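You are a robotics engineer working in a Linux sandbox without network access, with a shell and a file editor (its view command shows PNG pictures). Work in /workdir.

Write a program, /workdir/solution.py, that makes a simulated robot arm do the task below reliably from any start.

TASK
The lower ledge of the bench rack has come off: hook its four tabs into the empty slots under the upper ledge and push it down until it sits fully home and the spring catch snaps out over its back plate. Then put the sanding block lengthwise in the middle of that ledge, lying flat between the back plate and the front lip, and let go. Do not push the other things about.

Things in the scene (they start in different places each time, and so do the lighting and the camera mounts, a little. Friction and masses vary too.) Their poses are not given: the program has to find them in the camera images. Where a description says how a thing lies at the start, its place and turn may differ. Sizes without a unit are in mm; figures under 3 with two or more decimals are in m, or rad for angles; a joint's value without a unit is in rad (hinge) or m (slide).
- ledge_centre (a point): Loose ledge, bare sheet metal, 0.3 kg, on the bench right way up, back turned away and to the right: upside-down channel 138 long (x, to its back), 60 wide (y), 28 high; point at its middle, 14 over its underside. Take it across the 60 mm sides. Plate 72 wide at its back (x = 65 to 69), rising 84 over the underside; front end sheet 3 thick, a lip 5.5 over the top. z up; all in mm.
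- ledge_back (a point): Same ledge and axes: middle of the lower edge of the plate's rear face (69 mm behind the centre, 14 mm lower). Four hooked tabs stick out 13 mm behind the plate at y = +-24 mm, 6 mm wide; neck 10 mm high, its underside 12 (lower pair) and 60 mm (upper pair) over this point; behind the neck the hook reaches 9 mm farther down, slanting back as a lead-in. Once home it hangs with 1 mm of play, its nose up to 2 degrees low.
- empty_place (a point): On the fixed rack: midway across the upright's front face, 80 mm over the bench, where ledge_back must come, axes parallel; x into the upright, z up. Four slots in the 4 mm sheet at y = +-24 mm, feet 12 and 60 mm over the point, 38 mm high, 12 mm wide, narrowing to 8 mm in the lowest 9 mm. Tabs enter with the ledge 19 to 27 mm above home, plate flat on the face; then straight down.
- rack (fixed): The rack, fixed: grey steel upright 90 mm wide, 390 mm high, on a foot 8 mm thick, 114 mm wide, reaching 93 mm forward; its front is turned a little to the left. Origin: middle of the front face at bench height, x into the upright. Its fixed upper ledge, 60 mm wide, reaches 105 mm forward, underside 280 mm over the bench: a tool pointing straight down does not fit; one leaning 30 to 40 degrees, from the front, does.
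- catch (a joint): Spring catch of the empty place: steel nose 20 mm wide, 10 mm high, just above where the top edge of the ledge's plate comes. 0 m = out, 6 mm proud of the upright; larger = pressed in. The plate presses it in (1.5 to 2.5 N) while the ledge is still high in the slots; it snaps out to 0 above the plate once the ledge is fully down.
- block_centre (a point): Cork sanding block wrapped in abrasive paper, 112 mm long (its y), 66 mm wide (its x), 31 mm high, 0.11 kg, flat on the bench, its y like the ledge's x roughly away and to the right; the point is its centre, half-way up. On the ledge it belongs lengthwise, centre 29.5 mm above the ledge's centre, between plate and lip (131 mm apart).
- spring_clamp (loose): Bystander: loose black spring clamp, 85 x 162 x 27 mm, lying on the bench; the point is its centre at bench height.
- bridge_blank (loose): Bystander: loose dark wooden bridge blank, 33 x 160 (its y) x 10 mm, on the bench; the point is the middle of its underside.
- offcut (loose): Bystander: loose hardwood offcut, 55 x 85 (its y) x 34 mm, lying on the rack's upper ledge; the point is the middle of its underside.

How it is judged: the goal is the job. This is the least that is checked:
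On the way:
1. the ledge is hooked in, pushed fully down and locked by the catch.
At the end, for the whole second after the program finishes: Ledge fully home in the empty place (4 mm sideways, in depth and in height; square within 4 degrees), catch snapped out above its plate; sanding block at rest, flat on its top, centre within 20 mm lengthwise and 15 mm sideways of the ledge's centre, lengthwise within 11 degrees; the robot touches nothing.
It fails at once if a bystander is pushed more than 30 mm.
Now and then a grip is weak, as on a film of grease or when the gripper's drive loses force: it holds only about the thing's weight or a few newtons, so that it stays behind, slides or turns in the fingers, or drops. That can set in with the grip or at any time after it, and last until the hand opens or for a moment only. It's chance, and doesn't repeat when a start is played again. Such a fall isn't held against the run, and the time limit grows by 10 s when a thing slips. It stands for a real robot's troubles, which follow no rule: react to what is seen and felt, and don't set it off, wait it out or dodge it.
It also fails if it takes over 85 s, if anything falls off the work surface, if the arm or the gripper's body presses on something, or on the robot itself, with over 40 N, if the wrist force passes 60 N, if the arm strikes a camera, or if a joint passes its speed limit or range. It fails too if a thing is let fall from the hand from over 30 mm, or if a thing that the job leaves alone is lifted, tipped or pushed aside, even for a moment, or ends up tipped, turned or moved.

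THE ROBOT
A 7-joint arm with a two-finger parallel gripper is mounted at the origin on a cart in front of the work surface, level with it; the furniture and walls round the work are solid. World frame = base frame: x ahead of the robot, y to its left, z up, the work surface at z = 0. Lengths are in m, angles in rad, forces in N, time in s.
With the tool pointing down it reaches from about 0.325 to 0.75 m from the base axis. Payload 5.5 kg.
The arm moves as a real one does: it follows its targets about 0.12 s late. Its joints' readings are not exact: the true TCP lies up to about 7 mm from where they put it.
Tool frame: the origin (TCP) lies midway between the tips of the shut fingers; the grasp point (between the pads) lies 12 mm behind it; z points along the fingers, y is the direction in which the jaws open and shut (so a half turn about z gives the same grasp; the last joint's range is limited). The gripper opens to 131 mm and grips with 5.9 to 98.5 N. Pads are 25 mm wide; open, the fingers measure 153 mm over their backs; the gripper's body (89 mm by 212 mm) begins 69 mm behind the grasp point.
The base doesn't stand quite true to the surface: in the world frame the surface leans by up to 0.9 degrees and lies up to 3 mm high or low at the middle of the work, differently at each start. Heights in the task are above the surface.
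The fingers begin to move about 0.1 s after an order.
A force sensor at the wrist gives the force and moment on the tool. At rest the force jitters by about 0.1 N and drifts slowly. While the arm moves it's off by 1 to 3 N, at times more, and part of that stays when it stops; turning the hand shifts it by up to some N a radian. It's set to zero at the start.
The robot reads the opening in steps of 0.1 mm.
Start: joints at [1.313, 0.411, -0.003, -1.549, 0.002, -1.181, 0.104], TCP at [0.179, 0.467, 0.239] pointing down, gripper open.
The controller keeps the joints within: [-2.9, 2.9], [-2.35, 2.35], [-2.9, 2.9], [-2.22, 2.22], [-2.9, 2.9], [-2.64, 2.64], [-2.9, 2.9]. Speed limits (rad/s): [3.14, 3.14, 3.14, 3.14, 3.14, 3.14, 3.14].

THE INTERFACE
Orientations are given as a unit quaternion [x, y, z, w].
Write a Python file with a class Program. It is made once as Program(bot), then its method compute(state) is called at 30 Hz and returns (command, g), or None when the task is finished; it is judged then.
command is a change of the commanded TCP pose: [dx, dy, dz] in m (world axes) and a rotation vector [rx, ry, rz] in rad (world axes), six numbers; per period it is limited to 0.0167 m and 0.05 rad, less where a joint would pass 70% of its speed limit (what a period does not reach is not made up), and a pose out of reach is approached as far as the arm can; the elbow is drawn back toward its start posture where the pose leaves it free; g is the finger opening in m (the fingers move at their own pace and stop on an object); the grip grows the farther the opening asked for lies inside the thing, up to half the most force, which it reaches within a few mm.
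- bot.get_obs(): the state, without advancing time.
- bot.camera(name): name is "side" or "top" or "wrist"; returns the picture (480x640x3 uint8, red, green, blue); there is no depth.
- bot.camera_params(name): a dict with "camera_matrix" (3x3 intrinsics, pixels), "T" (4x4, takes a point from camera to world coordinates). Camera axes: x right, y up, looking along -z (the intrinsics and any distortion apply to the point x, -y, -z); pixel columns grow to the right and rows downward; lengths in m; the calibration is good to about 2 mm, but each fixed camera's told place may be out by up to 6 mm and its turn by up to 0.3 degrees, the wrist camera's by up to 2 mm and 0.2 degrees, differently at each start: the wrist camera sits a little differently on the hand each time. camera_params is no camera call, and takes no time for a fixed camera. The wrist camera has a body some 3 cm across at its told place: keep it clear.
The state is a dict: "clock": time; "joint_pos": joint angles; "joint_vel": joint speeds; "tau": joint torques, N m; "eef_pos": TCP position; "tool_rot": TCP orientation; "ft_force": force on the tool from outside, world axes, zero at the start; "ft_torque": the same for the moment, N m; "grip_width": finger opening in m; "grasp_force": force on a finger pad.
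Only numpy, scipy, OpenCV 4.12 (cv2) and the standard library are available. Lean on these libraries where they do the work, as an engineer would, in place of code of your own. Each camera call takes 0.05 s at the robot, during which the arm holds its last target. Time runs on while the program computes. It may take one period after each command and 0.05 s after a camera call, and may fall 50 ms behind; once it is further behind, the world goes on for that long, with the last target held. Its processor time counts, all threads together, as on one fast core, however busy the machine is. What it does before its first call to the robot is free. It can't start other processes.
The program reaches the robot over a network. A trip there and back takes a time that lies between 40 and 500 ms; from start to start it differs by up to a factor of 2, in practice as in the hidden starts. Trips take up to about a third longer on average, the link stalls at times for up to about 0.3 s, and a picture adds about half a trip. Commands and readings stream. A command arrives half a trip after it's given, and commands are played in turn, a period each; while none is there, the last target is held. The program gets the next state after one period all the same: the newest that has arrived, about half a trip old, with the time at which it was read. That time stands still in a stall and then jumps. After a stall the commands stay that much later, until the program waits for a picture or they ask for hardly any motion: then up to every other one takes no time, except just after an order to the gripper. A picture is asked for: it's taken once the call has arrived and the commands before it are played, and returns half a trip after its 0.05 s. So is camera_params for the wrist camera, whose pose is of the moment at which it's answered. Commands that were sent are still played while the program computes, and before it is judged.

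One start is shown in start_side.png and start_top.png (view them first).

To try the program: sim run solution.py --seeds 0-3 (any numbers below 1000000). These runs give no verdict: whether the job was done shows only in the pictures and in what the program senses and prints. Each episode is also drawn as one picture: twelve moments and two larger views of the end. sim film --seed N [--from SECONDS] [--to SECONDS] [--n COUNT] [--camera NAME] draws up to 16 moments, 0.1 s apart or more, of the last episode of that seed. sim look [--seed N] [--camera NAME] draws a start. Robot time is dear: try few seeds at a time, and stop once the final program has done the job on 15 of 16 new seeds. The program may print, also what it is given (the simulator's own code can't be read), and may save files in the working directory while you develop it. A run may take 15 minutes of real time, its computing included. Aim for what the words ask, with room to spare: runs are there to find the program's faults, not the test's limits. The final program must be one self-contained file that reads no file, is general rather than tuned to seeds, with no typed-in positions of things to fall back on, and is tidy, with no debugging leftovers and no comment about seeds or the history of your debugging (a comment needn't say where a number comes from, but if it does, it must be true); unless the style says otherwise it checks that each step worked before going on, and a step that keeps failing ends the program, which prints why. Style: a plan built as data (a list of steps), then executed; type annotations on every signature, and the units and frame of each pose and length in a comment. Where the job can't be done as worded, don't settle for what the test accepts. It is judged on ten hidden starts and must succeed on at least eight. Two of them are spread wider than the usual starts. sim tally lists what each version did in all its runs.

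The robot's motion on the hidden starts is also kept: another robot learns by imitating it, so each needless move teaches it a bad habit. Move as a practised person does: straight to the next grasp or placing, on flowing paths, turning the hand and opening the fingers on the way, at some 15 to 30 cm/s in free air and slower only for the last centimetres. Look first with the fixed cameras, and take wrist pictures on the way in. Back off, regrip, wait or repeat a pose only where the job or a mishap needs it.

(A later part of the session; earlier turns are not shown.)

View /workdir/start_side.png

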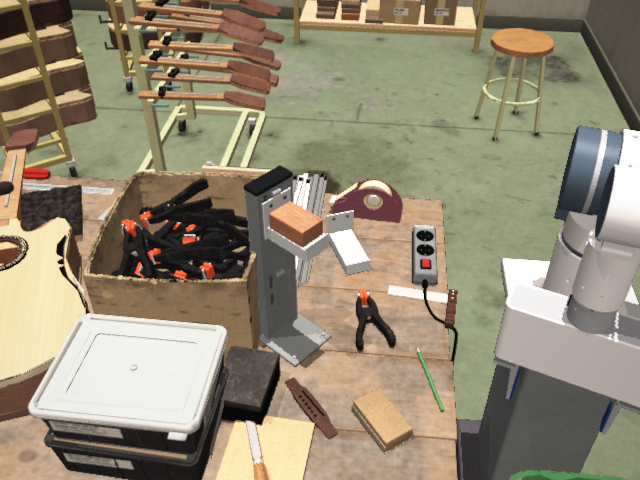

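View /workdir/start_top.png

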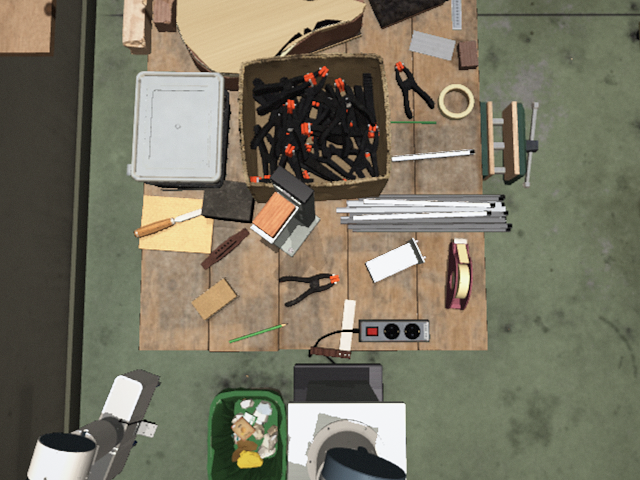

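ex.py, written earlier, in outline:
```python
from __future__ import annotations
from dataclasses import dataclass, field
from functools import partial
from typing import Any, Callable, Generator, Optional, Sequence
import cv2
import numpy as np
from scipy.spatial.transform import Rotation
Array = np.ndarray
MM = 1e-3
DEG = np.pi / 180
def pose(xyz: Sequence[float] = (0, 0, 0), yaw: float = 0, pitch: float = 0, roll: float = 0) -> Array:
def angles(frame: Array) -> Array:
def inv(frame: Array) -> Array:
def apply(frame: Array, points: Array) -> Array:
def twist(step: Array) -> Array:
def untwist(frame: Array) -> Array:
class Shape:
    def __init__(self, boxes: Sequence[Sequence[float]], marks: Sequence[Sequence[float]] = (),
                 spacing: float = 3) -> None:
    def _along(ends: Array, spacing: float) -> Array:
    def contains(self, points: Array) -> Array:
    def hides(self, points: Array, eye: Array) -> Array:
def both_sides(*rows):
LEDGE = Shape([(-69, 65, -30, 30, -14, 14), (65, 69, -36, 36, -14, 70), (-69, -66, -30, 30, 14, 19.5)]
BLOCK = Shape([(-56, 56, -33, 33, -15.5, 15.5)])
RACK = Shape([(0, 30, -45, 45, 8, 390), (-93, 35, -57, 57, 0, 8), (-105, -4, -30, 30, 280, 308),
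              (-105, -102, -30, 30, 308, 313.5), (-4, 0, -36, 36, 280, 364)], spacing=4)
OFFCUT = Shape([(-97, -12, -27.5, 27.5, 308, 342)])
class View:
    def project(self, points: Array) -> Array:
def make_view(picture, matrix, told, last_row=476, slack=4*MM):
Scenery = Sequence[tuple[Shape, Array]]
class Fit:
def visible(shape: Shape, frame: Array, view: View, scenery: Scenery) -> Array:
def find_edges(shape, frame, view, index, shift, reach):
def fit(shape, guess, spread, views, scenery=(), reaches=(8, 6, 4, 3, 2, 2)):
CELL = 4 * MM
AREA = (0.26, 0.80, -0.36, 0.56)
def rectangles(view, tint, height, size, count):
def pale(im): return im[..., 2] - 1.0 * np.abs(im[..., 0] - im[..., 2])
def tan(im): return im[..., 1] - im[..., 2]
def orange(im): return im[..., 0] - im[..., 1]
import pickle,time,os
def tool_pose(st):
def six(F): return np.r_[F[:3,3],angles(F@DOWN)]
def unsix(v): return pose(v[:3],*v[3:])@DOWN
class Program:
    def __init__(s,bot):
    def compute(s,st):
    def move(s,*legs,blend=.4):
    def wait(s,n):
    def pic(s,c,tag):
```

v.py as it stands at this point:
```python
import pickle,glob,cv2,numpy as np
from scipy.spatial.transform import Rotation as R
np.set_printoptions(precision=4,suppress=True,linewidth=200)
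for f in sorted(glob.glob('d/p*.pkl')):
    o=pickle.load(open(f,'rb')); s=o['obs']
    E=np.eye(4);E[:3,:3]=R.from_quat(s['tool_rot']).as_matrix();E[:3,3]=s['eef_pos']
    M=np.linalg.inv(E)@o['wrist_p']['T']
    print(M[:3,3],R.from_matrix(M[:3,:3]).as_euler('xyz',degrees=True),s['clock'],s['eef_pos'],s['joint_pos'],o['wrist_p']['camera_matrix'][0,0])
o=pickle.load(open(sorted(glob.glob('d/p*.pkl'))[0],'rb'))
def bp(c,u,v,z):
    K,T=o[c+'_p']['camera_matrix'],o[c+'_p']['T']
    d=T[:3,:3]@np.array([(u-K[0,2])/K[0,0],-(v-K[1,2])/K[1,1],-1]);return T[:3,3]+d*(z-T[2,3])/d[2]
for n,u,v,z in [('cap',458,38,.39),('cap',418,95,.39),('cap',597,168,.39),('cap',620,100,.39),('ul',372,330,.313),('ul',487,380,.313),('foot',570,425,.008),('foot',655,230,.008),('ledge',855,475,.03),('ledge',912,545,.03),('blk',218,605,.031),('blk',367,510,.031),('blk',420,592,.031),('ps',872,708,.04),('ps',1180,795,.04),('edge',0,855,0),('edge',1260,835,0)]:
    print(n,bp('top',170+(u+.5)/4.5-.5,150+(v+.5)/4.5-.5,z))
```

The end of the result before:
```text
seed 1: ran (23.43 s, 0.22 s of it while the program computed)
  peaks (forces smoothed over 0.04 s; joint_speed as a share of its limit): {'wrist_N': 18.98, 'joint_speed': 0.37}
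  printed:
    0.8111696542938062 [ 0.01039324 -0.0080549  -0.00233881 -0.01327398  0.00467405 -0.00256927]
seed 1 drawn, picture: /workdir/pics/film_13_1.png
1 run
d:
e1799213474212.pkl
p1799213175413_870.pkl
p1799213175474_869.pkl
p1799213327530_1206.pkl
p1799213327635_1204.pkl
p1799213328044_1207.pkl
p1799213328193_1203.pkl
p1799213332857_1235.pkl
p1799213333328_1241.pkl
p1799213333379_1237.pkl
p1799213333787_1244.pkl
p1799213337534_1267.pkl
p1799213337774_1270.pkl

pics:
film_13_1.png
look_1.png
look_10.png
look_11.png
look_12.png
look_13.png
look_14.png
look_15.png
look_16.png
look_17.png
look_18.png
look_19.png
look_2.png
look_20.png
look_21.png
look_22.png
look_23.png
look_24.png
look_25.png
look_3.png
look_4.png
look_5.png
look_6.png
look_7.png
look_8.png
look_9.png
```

```bash
cd /workdir; cat > v.py <<'E'
import pickle,glob,cv2,numpy as np
from ex import *
np.set_printoptions(precision=4,suppress=True,linewidth=200)
o=pickle.load(open(sorted(glob.glob('d/e*.pkl'))[-1],'rb'))
W=[p for p in o['pics'] if p['cam']=='wrist']
ims=[p['im'][:,:,::-1] for p in W]+[p['im'][:,:,::-1] for p in o['pics'] if p['cam']=='side'][1:]
cv2.imwrite('a.png',np.vstack([np.hstack(ims[i:i+3]) for i in (0,3,6)]))
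for p in W:
    E=tool_pose(p['st']);print(p['tag'],p['st']['clock'],untwist(inv(p['cmd'])@E)*1000,(inv(E)@p['p']['T'])[:3,3],p['st']['grip_width'],p['st']['grasp_force'],p['st']['ft_force'],p['st']['ft_torque'],p['st']['joint_pos'])
for i,(st,F,g) in enumerate(o['st']):
    if i%6==0 or 490>i>440: print(i,'%.3f'%st['clock'],(inv(o['r'])@F)[:3,3]*1000,(inv(o['r'])@tool_pose(st))[:3,3]*1000,np.round(o['r'][:3,:3].T@st['ft_force'],1),np.round(st['ft_torque'],2),'%.4f %.1f'%(st['grip_width'],st['grasp_force']),g)
E
python3 v.py
```

View /workdir/a.png

View /workdir/pics/film_13_1.png

```text
block 3.8167 [-0.7074 -3.7203 -3.574   1.011   5.675  -0.038 ] [ 0.0749  0.0008 -0.1818] 0.09996000000000001 0.0 [-1.6089  1.6003 -1.0529] [ 0.6343  0.3854 -0.0344] [ 1.3487  1.1457 -0.4694 -1.2305 -0.153  -1.1819  2.1929]
ledge 6.7 [ 0.107  -3.811  -2.5439  0.7553  5.2668  2.1543] [ 0.0745  0.0006 -0.1822] 0.09996000000000001 0.0 [-1.9321  1.0972 -0.5228] [ 0.5979  0.4785 -0.0273] [ 0.9359  1.0672 -0.7454 -2.0418 -0.3255 -0.0934  1.7846]
at 8.5333 [ 0.6312 -3.6166 -2.4445 -0.2002  7.3897  1.1507] [ 0.0744  0.0008 -0.1821] 0.09996000000000001 0.0 [-2.0591  1.2692 -0.4306] [ 0.6157  0.4512 -0.0286] [ 0.8402  1.2733 -0.7057 -1.9617 -0.0314  0.03    1.549 ]
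grip 9.7583 [ 0.2687 -3.046  -2.3634 -1.6518  6.6528  1.0685] [ 0.0745  0.0005 -0.1822] 0.059745 49.24910545349121 [-2.1575  0.9792 -1.7939] [ 0.6904  0.6571 -0.1054] [ 0.8393  1.2716 -0.7038 -1.9413  0.0656  0.0074  1.4507]
s60 12.8917 [ 2.4582 -4.4446 -1.6236  0.2581  7.3383  0.6443] [ 0.0744  0.0006 -0.1822] 0.059745 49.25008535385132 [-1.7727  0.5481 -3.9599] [ 0.5231  1.2735 -0.0232] [ 1.3556  1.0304 -0.7455 -1.7983 -0.0755 -0.3145  1.4445]
s40 14.75 [ 2.0385 -3.5465 -1.5455 -0.9962  7.0309 -0.1306] [ 0.0744  0.0006 -0.1822] 0.059745 49.24960970878601 [-1.8924  0.4018 -4.1719] [ 0.5202  1.2756 -0.0399] [ 1.3007  1.0237 -0.7277 -1.787  -0.115  -0.3003  1.4426]
s25 16.05 [ 2.4677 -3.216  -1.4214 -1.3521  7.3134  0.0982] [ 0.0744  0.0006 -0.1822] 0.059745 49.24960255622864 [-2.2308  0.34   -4.0208] [ 0.5282  1.2576 -0.0371] [ 1.2592  1.0206 -0.7158 -1.7743 -0.1379 -0.292   1.4353]
touch 20.55 [-0.5874 -3.6719 -1.8557 -1.539   4.271   2.0445] [ 0.0745  0.0007 -0.1822] 0.059745 49.25827145576477 [-20.0473   6.0469  -0.5661] [ 1.0432  3.3757 -0.9232] [ 1.2057  1.0174 -0.6846 -1.7345 -0.1883 -0.3069  1.4534]
0 0.000 [-563.0949   80.5507  227.1869] [-563.0949   80.5507  227.1869] [0. 0. 0.] [ 0.   -0.01  0.  ] 0.1311 0.0 0.1
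6 0.858 [-559.9095   80.3935  225.5842] [-563.0547   80.5589  227.2409] [ 0.  -0.  -0.1] [-0.01 -0.01  0.  ] 0.1311 0.0 0.1
12 1.058 [-538.8567   79.3543  214.9918] [-563.1096   80.9826  227.2451] [-0.2 -1.1 -0.2] [-0.08  0.03  0.  ] 0.1055 0.0 0.1
18 1.258 [-512.415    78.049   201.6881] [-548.8676   83.9457  222.5484] [-0.4  0.6 -0.1] [-0.04  0.04  0.01] 0.1001 0.0 0.1
24 1.458 [-485.9732   76.7438  188.3843] [-522.8427   82.062   210.1852] [ 0.1  0.8 -0.6] [-0.12  0.05  0.01] 0.1000 0.0 0.1
30 1.658 [-459.5315   75.4385  175.0806] [-498.5873   81.5473  200.0451] [-1.   0.4 -0. ] [-0.15  0.12 -0.  ] 0.1000 0.0 0.1
36 1.858 [-433.0898   74.1333  161.7769] [-472.5601   80.3105  186.7615] [-1.  -0.2  1.5] [-0.18  0.22 -0.  ] 0.1000 0.0 0.1
42 2.050 [-406.648    72.828   148.4731] [-447.8004   79.2064  173.4758] [-1.1 -0.6 -0.1] [-0.14  0.32  0.  ] 0.1000 0.0 0.1
48 2.258 [-380.2063   71.5228  135.1694] [-420.2489   73.8713  156.7205] [-0.4 -0.2 -0.9] [-0.15  0.45 -0.04] 0.1000 0.0 0.1
54 2.458 [-353.7646   70.2175  121.8656] [-393.7199   75.5396  143.7409] [-1.7 -0.3 -0.4] [0.08 0.47 0.  ] 0.1000 0.0 0.1
60 2.658 [-327.3229   68.9123  108.5619] [-369.5515   75.1296  129.839 ] [-2.4 -0.   0.6] [0.21 0.57 0.  ] 0.1000 0.0 0.1
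66 2.858 [-300.9135   67.6086   95.2744] [-343.4519   74.1852  116.0173] [-2.   0.5 -1.2] [ 0.35  0.57 -0.02] 0.1000 0.0 0.1
72 3.058 [-282.2231   66.686    85.8707] [-314.3279   71.863   104.7958] [-2.2 -0.7 -0.9] [ 0.44  0.48 -0.04] 0.1000 0.0 0.1
78 3.258 [-280.3181   66.592    84.9122] [-289.3933   70.5452   90.9403] [-1.4  1.5 -1.5] [ 0.63  0.37 -0.  ] 0.1000 0.0 0.1
84 3.458 [-280.3181   66.592    84.9122] [-279.5969   68.9561   86.628 ] [-1.8  0.6  0.6] [ 0.59  0.32 -0.01] 0.1000 0.0 0.1
90 4.050 [-280.0991   66.2574   85.0524] [-279.8304   70.4991   87.5034] [-2.5  0.8 -0.8] [ 0.65  0.38 -0.04] 0.1000 0.0 0.1
96 4.250 [-268.8593   49.0856   92.2457] [-279.7511   70.0302   87.0117] [-2.4  0.5 -1.1] [ 0.66  0.39 -0.04] 0.1000 0.0 0.1
102 4.450 [-243.7088   10.6618  108.3416] [-275.7754   62.6773   89.2915] [-2.8  1.6 -0.8] [0.78 0.4  0.02] 0.1000 0.0 0.1
108 4.650 [-217.8669  -28.8182  124.8801] [-258.3374   32.2575  100.047 ] [-1.4  0.6 -0.5] [ 0.68  0.42 -0.02] 0.1000 0.0 0.1
114 4.850 [-192.0205  -68.2958  141.3778] [-231.8595   -6.723   117.9904] [-1.7  0.7 -0.3] [ 0.61  0.42 -0.03] 0.1000 0.0 0.1
120 5.050 [-165.143  -107.1887  148.4604] [-205.8066  -45.7231  134.7812] [-3.1 -0.1 -0.8] [ 0.6   0.44 -0.02] 0.1000 0.0 0.1
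126 5.250 [-136.0598 -144.8314  135.4062] [-179.3366  -84.132   149.1111] [-2.7  0.8 -1. ] [ 0.54  0.44 -0.03] 0.1000 0.0 0.1
132 5.442 [-106.7334 -182.336   120.1302] [-152.4334 -119.1719  144.8017] [-2.3  0.3 -1.1] [ 0.58  0.51 -0.05] 0.1000 0.0 0.1
138 5.650 [ -77.4069 -219.8407  104.8541] [-121.4125 -157.0268  129.8584] [-1.6  0.9 -1.6] [ 0.6   0.47 -0.02] 0.1000 0.0 0.1
144 5.850 [ -49.6545 -255.3323   90.398 ] [ -91.6691 -193.9676  114.2039] [-2.3  0.3 -0.8] [ 0.58  0.47 -0.04] 0.1000 0.0 0.1
150 6.050 [ -39.6454 -268.1326   85.1843] [ -62.0683 -231.0297   98.666 ] [-1.2 -0.4  0.1] [ 0.57  0.48 -0.04] 0.1000 0.0 0.1
156 6.250 [ -39.5521 -268.252    85.1356] [ -42.226  -258.8232   88.0885] [-1.6  0.  -0.6] [ 0.53  0.45 -0.06] 0.1000 0.0 0.1
162 6.450 [ -39.5521 -268.252    85.1356] [ -40.8789 -265.4306   86.9988] [-2.4 -0.  -0.9] [ 0.56  0.51 -0.08] 0.1000 0.0 0.1
168 7.042 [ -38.2366 -269.4331   81.9835] [ -38.9612 -264.6775   87.4996] [-1.9  0.7 -0.7] [ 0.6   0.47 -0.02] 0.1000 0.0 0.1
174 7.242 [ -29.5422 -277.2392   61.1506] [ -38.6672 -264.7188   87.1293] [-2.   0.5 -0.4] [ 0.6   0.46 -0.02] 0.1000 0.0 0.1
180 7.442 [ -19.2755 -286.4614   35.8346] [ -32.6278 -268.3973   76.7544] [-2.9  1.1  0.2] [ 0.63  0.46 -0.02] 0.1000 0.0 0.1
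186 7.642 [ -15.7676 -289.6612   19.3106] [ -21.4491 -281.1105   51.7595] [-2.3  0.  -0.4] [ 0.62  0.45 -0.03] 0.1000 0.0 0.1
192 7.842 [ -15.7225 -289.7607    9.6609] [ -14.9835 -287.787    29.2547] [-2.6  0.4 -0.7] [ 0.61  0.47 -0.03] 0.1000 0.0 0.1
198 8.042 [ -15.7188 -289.7734    8.1472] [ -14.8359 -286.082    16.1473] [-2.5  0.4 -0.9] [ 0.62  0.45 -0.03] 0.1000 0.0 0.1
204 8.242 [ -15.7188 -289.7734    8.1472] [ -14.7946 -285.5734   10.974 ] [-2.4  0.5 -0.8] [ 0.6   0.47 -0.04] 0.1000 0.0 0.1
210 8.833 [ -15.7188 -289.7734    8.1472] [ -15.1082 -286.512    10.3446] [-2.4  0.3 -0.4] [ 0.6   0.45 -0.03] 0.1000 0.0 0.04
216 9.033 [ -15.7188 -289.7734    8.1472] [ -15.2067 -286.7054   10.2245] [-2.2  0.3 -0.6] [ 0.6   0.45 -0.04] 0.0801 0.0 0.04
222 9.233 [ -15.7188 -289.7734    8.1472] [ -15.2537 -286.8885   10.1148] [-2.7  0.4  0.3] [ 0.56  0.49 -0.05] 0.0597 49.1 0.04
228 9.433 [ -15.7188 -289.7734    8.1472] [ -15.2525 -286.9605   10.0817] [-2.9  0.6  1.1] [ 0.51  0.43 -0.06] 0.0597 49.2 0.04
234 10.033 [ -15.7214 -289.7645    9.2174] [ -15.3075 -286.256    10.2254] [-2.4  0.  -2.5] [ 0.81  0.71 -0.09] 0.0597 49.2 0.04
240 10.233 [ -15.7776 -289.5749   31.8186] [ -15.3327 -286.1526   10.2205] [-2.1  0.  -2.5] [ 0.82  0.67 -0.04] 0.0597 49.2 0.04
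246 10.433 [ -15.9947 -289.0263   71.2927] [ -17.3919 -286.0463   16.4328] [-2.7  0.7 -4.8] [ 1.08  0.81 -0.04] 0.0597 49.2 0.04
252 10.633 [ -24.991  -272.4795   97.3834] [ -15.5402 -285.6956   54.0763] [-1.5  0.6 -4.7] [1.12 0.79 0.  ] 0.0597 49.2 0.04
258 10.833 [ -47.883  -230.6132  101.7522] [ -19.4861 -282.9112   90.2564] [-2.7 -0.9 -2.6] [ 0.81  0.81 -0.17] 0.0597 49.3 0.04
264 11.033 [ -71.8385 -186.8089  104.4585] [ -35.1553 -244.1116  102.5142] [-2.  -0.1 -2.8] [1.05 0.82 0.03] 0.0597 49.2 0.04
270 11.233 [ -95.794  -143.0047  107.1648] [ -59.9223 -200.0313  104.8611] [-2.2  1.3 -3.5] [0.99 0.94 0.02] 0.0597 49.2 0.04
276 11.433 [-119.7496  -99.2005  109.8712] [ -85.7333 -160.6219  106.7688] [-2.3 -1.4 -4.9] [ 0.84  1.09 -0.08] 0.0597 49.2 0.04
282 11.633 [-143.7051  -55.3963  112.5775] [-109.6093 -116.8275  109.4855] [-2.7 -0.8 -4.1] [ 0.8   1.13 -0.03] 0.0597 49.2 0.04
288 11.833 [-164.4624  -14.1885  115.1234] [-131.7981  -74.2489  114.3275] [-1.8 -0.3 -2.9] [ 0.72  1.2  -0.03] 0.0597 49.2 0.04
294 12.033 [-153.6048   -0.0913  115.9944] [-154.2662  -30.9282  118.1875] [-1.4 -0.3 -3.6] [ 0.6   1.26 -0.04] 0.0597 49.2 0.04
300 12.233 [-144.0625    0.      116.    ] [-162.7151    2.0034  118.4285] [-4.1  1.6 -3.6] [0.73 1.33 0.09] 0.0597 49.2 0.04
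306 12.433 [-144.    0.  116.] [-143.9186   -0.3127  118.7449] [-0.4 -1.2 -3.4] [ 0.43  1.14 -0.08] 0.0597 49.3 0.04
312 12.633 [-144.    0.  116.] [-142.9583    2.6197  118.3215] [-2.3  0.4 -3.6] [0.6  1.28 0.03] 0.0597 49.2 0.04
318 13.733 [-141.5906    0.      116.    ] [-143.1551    3.5573  118.5177] [-1.8 -0.1 -3.8] [ 0.54  1.27 -0.02] 0.0597 49.2 0.04
324 13.933 [-128.076    0.     116.   ] [-143.4956    3.9122  118.2709] [-2.  -0.5 -4.2] [ 0.51  1.3  -0.05] 0.0597 49.2 0.04
330 14.133 [-124.    0.  116.] [-135.236     0.9067  117.3546] [-2.  -1.4 -4.4] [ 0.44  1.38 -0.12] 0.0597 49.2 0.04
336 14.333 [-124.    0.  116.] [-123.2328    1.3792  118.2223] [-1.5 -0.7 -3.9] [ 0.51  1.21 -0.03] 0.0597 49.2 0.04
342 14.925 [-124.    0.  116.] [-123.3357    3.7764  118.5012] [-2.  -0.3 -4. ] [ 0.53  1.27 -0.03] 0.0597 49.2 0.04
348 15.125 [-120.0234    0.      116.    ] [-123.3375    3.8072  118.5122] [-2.  -0.4 -4. ] [ 0.54  1.27 -0.02] 0.0597 49.2 0.04
354 15.325 [-109.8916    0.      116.    ] [-123.1697    4.3862  118.2722] [-2.6  0.  -4.4] [0.59 1.32 0.  ] 0.0597 49.2 0.04
360 15.525 [-109.    0.  116.] [-112.8396    2.9566  118.3571] [-1.9  0.1 -3.9] [0.54 1.21 0.  ] 0.0597 49.2 0.04
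366 15.725 [-109.    0.  116.] [-107.9176    2.5324  118.3445] [-1.9 -0.4 -4.3] [ 0.53  1.26 -0.03] 0.0597 49.2 0.04
372 16.325 [-109.        0.2676  116.    ] [-108.0604    3.3885  118.5533] [-2.  -0.3 -3.8] [ 0.54  1.25 -0.03] 0.0597 49.3 0.04
378 16.525 [-109.        5.6505  116.    ] [-108.2221    3.6218  118.3003] [-2.1 -0.6 -4.1] [ 0.53  1.28 -0.03] 0.0597 49.2 0.04
384 16.725 [-109.        9.9153  116.    ] [-108.4172    6.9561  118.5755] [-2.  -0.2 -4.1] [ 0.54  1.26 -0.03] 0.0597 49.3 0.04
390 16.925 [-109.   10.  116.] [-109.5111   15.0662  119.6438] [-1.8  0.3 -3.8] [0.58 1.26 0.02] 0.0597 49.2 0.04
396 17.125 [-109.   10.  116.] [-108.7979   14.6698  119.6198] [-1.9 -0.3 -4. ] [ 0.52  1.27 -0.03] 0.0597 49.2 0.04
402 17.325 [-108.8072   10.      116.    ] [-108.4418   14.6721  119.477 ] [-2.  -0.2 -4. ] [ 0.53  1.26 -0.02] 0.0597 49.3 0.04
408 17.525 [-107.5333   10.      116.    ] [-108.2884   14.6056  118.8918] [-1.8 -0.2 -4. ] [ 0.54  1.27 -0.02] 0.0597 49.2 0.04
414 17.725 [-105.9333   10.      116.    ] [-107.5057   14.1087  118.6027] [-2.1  0.3 -4.1] [ 0.54  1.28 -0.02] 0.0597 49.2 0.04
420 17.925 [-104.3333   10.      116.    ] [-105.9469   12.811   118.1333] [-1.9  0.1 -3.9] [ 0.54  1.27 -0.02] 0.0597 49.2 0.04
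426 18.125 [-102.7333   10.      116.    ] [-104.4749   11.6115  117.6508] [-1.9 -0.4 -3.9] [ 0.53  1.28 -0.05] 0.0597 49.2 0.04
432 18.317 [-101.1333   10.      116.    ] [-103.0144   11.219   117.246 ] [-1.7 -0.4 -4.1] [ 0.55  1.28 -0.04] 0.0597 49.2 0.04
438 18.525 [-99.5333  10.     116.    ] [-101.2149   12.4695  117.4196] [-2.1 -0.3 -3.8] [ 0.54  1.26 -0.01] 0.0597 49.2 0.04
441 18.625 [-98.7333  10.     116.    ] [-100.3737   12.5466  117.4005] [-1.9 -0.5 -4.1] [ 0.54  1.27 -0.03] 0.0597 49.2 0.04
442 18.658 [-98.4667  10.     116.    ] [-100.1073   12.5716  117.3742] [-1.8 -0.4 -4. ] [ 0.54  1.28 -0.02] 0.0597 49.3 0.04
443 18.692 [-98.2  10.  116. ] [-99.8253  12.6151 117.3678] [-1.6 -0.4 -3.9] [ 0.54  1.27 -0.02] 0.0597 49.2 0.04
444 18.717 [-97.9333  10.     116.    ] [-99.6254  12.6456 117.3615] [-1.7 -0.5 -4. ] [ 0.55  1.27 -0.02] 0.0597 49.2 0.04
445 18.758 [-97.6667  10.     116.    ] [-99.2831  12.6838 117.3469] [-1.6 -0.4 -4. ] [ 0.54  1.26 -0.02] 0.0597 49.2 0.04
446 18.792 [-97.4  10.  116. ] [-99.057   12.7157 117.3568] [-2.  -0.3 -4.3] [ 0.55  1.3  -0.03] 0.0597 49.2 0.04
447 18.825 [-97.1333  10.     116.    ] [-98.8     12.8057 117.5321] [-1.7 -0.4 -4.1] [ 0.54  1.29 -0.02] 0.0597 49.2 0.04
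448 18.858 [-96.8667  10.     116.    ] [-98.4986  12.9473 117.7527] [-1.7 -0.4 -3.8] [ 0.54  1.26 -0.02] 0.0597 49.2 0.04
449 18.892 [-96.6  10.  116. ] [-98.2115  13.0842 117.9309] [-1.8 -0.5 -3.8] [ 0.54  1.26 -0.01] 0.0597 49.2 0.04
450 18.917 [-96.3333  10.     116.    ] [-98.0145  13.1496 118.0265] [-1.7 -0.5 -3.9] [ 0.54  1.26 -0.01] 0.0597 49.2 0.04
451 18.958 [-96.0667  10.     116.    ] [-97.6875  13.2387 118.1599] [-1.6 -0.5 -4. ] [ 0.55  1.27 -0.03] 0.0597 49.3 0.04
452 18.992 [-95.8  10.  116. ] [-97.4271  13.2778 118.2221] [-1.7 -0.4 -3.9] [ 0.54  1.27 -0.02] 0.0597 49.2 0.04
453 19.025 [-95.5333  10.     116.    ] [-97.1697  13.3016 118.2608] [-1.7 -0.6 -4. ] [ 0.54  1.26 -0.02] 0.0597 49.3 0.04
454 19.058 [-95.2667  10.     116.    ] [-96.9133  13.3359 118.2928] [-2.4 -0.6 -4.1] [ 0.59  1.37 -0.03] 0.0597 49.2 0.04
455 19.092 [-95.  10. 116.] [-96.7727  13.3426 118.2039] [-3.2 -0.7 -4. ] [ 0.6   1.45 -0.08] 0.0597 49.2 0.04
456 19.125 [-94.7333  10.     116.    ] [-96.5876  13.3384 118.1861] [-3.3 -1.1 -4. ] [ 0.56  1.42 -0.12] 0.0597 49.2 0.04
457 19.158 [-94.4667  10.     116.    ] [-96.3512  13.3464 118.1845] [-3.5 -1.  -3.9] [ 0.58  1.45 -0.12] 0.0597 49.3 0.04
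458 19.192 [-94.2  10.  116. ] [-96.0507  13.3256 118.2048] [-3.4 -0.9 -3.9] [ 0.59  1.47 -0.12] 0.0597 49.2 0.04
459 19.225 [-93.9333  10.     116.    ] [-95.7774  13.3282 118.2172] [-3.3 -0.8 -3.9] [ 0.61  1.5  -0.14] 0.0597 49.3 0.04
460 19.258 [-93.6667  10.     116.    ] [-95.4974  13.3144 118.2268] [-3.2 -0.9 -4.1] [ 0.6   1.52 -0.15] 0.0597 49.3 0.04
461 19.292 [-93.4  10.  116. ] [-95.2304  13.3413 118.2315] [-3.3 -0.6 -4.3] [ 0.61  1.54 -0.14] 0.0597 49.3 0.04
462 19.325 [-93.1333  10.     116.    ] [-94.9343  13.3539 118.2551] [-3.4 -0.8 -4.1] [ 0.62  1.53 -0.13] 0.0597 49.2 0.04
463 19.358 [-92.8667  10.     116.    ] [-94.654   13.3498 118.2627] [-3.4 -0.5 -4.2] [ 0.62  1.55 -0.13] 0.0597 49.3 0.04
464 19.392 [-92.6  10.  116. ] [-94.3818  13.4038 118.2864] [-3.2 -0.7 -4.3] [ 0.62  1.55 -0.12] 0.0597 49.2 0.04
465 19.425 [-92.3333  10.     116.    ] [-94.1072  13.3969 118.303 ] [-3.3 -0.6 -4.2] [ 0.62  1.56 -0.14] 0.0597 49.2 0.04
466 19.458 [-92.0667  10.     116.    ] [-93.825   13.4141 118.3142] [-3.4 -0.7 -4.2] [ 0.63  1.57 -0.14] 0.0597 49.3 0.04
467 19.492 [-91.8  10.  116. ] [-93.5531  13.4165 118.3194] [-3.6 -0.7 -4.1] [ 0.63  1.58 -0.14] 0.0597 49.3 0.04
468 19.525 [-91.5333  10.     116.    ] [-93.2882  13.4118 118.3097] [-3.6 -0.9 -4.4] [ 0.64  1.6  -0.13] 0.0597 49.2 0.04
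469 19.558 [-91.2667  10.     116.    ] [-93.0087  13.4211 118.3291] [-3.7 -0.8 -4.3] [ 0.64  1.6  -0.14] 0.0597 49.2 0.04
470 19.592 [-91.  10. 116.] [-92.7417  13.4305 118.3342] [-3.8 -0.9 -4.3] [ 0.65  1.6  -0.15] 0.0597 49.3 0.04
471 19.625 [-90.7333  10.     116.    ] [-92.4649  13.4338 118.3341] [-4.  -0.8 -4.2] [ 0.64  1.61 -0.15] 0.0597 49.2 0.04
472 19.658 [-90.4667  10.     116.    ] [-92.2133  13.4392 118.3285] [-4.8 -0.8 -4.1] [ 0.7   1.72 -0.14] 0.0597 49.2 0.04
473 19.692 [-90.2  10.  116. ] [-92.0586  13.4643 118.2363] [-6.3 -0.9 -3.9] [ 0.77  1.9  -0.2 ] 0.0597 49.3 0.04
474 19.725 [-89.9333  10.     116.    ] [-91.9824  13.492  118.1232] [-7.6 -0.9 -3.7] [ 0.78  2.   -0.26] 0.0597 49.3 0.04
475 19.758 [-89.6667  10.     116.    ] [-91.8784  13.5079 118.0365] [-9.  -1.  -3.4] [ 0.83  2.17 -0.32] 0.0597 49.3 0.04
476 19.792 [-89.6667  10.     116.    ] [-91.7964  13.5227 117.9164] [-10.5  -1.2  -3.2] [ 0.9   2.35 -0.38] 0.0597 49.3 0.04
477 19.825 [-89.6667  10.     116.    ] [-91.7158  13.564  117.8038] [-11.8  -1.3  -2.8] [ 0.93  2.49 -0.42] 0.0597 49.3 0.04
478 19.858 [-89.6667  10.     116.    ] [-91.6449  13.5648 117.6905] [-13.3  -1.4  -2.6] [ 0.95  2.62 -0.48] 0.0597 49.3 0.04
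479 19.892 [-89.6667  10.     116.    ] [-91.5682  13.605  117.5944] [-14.9  -1.4  -2.3] [ 1.    2.77 -0.53] 0.0597 49.3 0.04
480 19.925 [-89.6667  10.     116.    ] [-91.4992  13.6163 117.4725] [-16.2  -1.6  -2. ] [ 1.03  2.9  -0.59] 0.0597 49.3 0.04
481 19.958 [-89.6667  10.     116.    ] [-91.4371  13.6302 117.3513] [-17.7  -1.7  -1.5] [ 1.06  3.06 -0.65] 0.0597 49.3 0.04
482 19.992 [-89.6667  10.     116.    ] [-91.3572  13.6516 117.2563] [-19.1  -1.9  -1.2] [ 1.1  3.2 -0.7] 0.0597 49.3 0.04
483 20.025 [-89.6667  10.     116.    ] [-91.308   13.6664 117.1469] [-20.3  -1.8  -1. ] [ 1.12  3.28 -0.73] 0.0597 49.3 0.04
484 20.058 [-89.6667  10.     116.    ] [-91.2842  13.6875 117.0799] [-20.9  -1.9  -0.6] [ 1.12  3.31 -0.77] 0.0597 49.3 0.04
485 20.083 [-89.6667  10.     116.    ] [-91.2588  13.6949 117.0764] [-20.9  -2.   -0.6] [ 1.1   3.32 -0.78] 0.0597 49.3 0.04
486 20.125 [-89.6667  10.     116.    ] [-91.2612  13.698  117.0863] [-20.9  -2.1  -0.6] [ 1.1   3.31 -0.79] 0.0597 49.3 0.04
487 20.158 [-89.6667  10.     116.    ] [-91.263   13.6917 117.0921] [-20.9  -2.1  -0.6] [ 1.09  3.32 -0.8 ] 0.0597 49.3 0.04
488 20.183 [-89.6667  10.     116.    ] [-91.2705  13.6908 117.0877] [-20.7  -2.2  -0.7] [ 1.09  3.33 -0.82] 0.0597 49.3 0.04
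489 20.225 [-89.6667  10.     116.    ] [-91.2672  13.6641 117.0835] [-20.8  -2.1  -0.6] [ 1.09  3.33 -0.82] 0.0597 49.3 0.04
492 20.725 [-89.6667  10.     116.    ] [-91.274   13.6752 117.1017] [-20.8  -2.7  -0.8] [ 1.06  3.36 -0.93] 0.0597 49.3 0.04
498 20.925 [-93.6754   9.2622 116.    ] [-91.2733  13.6704 117.1006] [-20.7  -2.6  -0.8] [ 1.04  3.37 -0.91] 0.0597 49.3 0.04
504 21.125 [-110.9754    6.0781  116.    ] [-91.2805  13.6678 117.0976] [-20.6  -2.6  -0.9] [ 1.03  3.38 -0.93] 0.0597 49.3 0.04
510 21.325 [-130.5574    2.4741  116.    ] [-101.3912   14.8757  116.5861] [-1.7  0.6 -4.8] [0.65 1.29 0.08] 0.0597 49.2 0.04
516 21.525 [-143.0714    0.1709  116.    ] [-121.6093    9.3741  118.1253] [-2.  -0.3 -4. ] [ 0.54  1.26 -0.01] 0.0597 49.3 0.04
522 21.725 [-144.    0.  116.] [-139.4581    6.9336  118.2919] [-2.3 -0.7 -3.3] [ 0.56  1.35 -0.02] 0.0597 49.2 0.04
528 21.925 [-144.    0.  116.] [-143.3926    4.4987  118.4773] [-1.9 -0.4 -4.1] [ 0.52  1.28 -0.03] 0.0597 49.2 0.04
```

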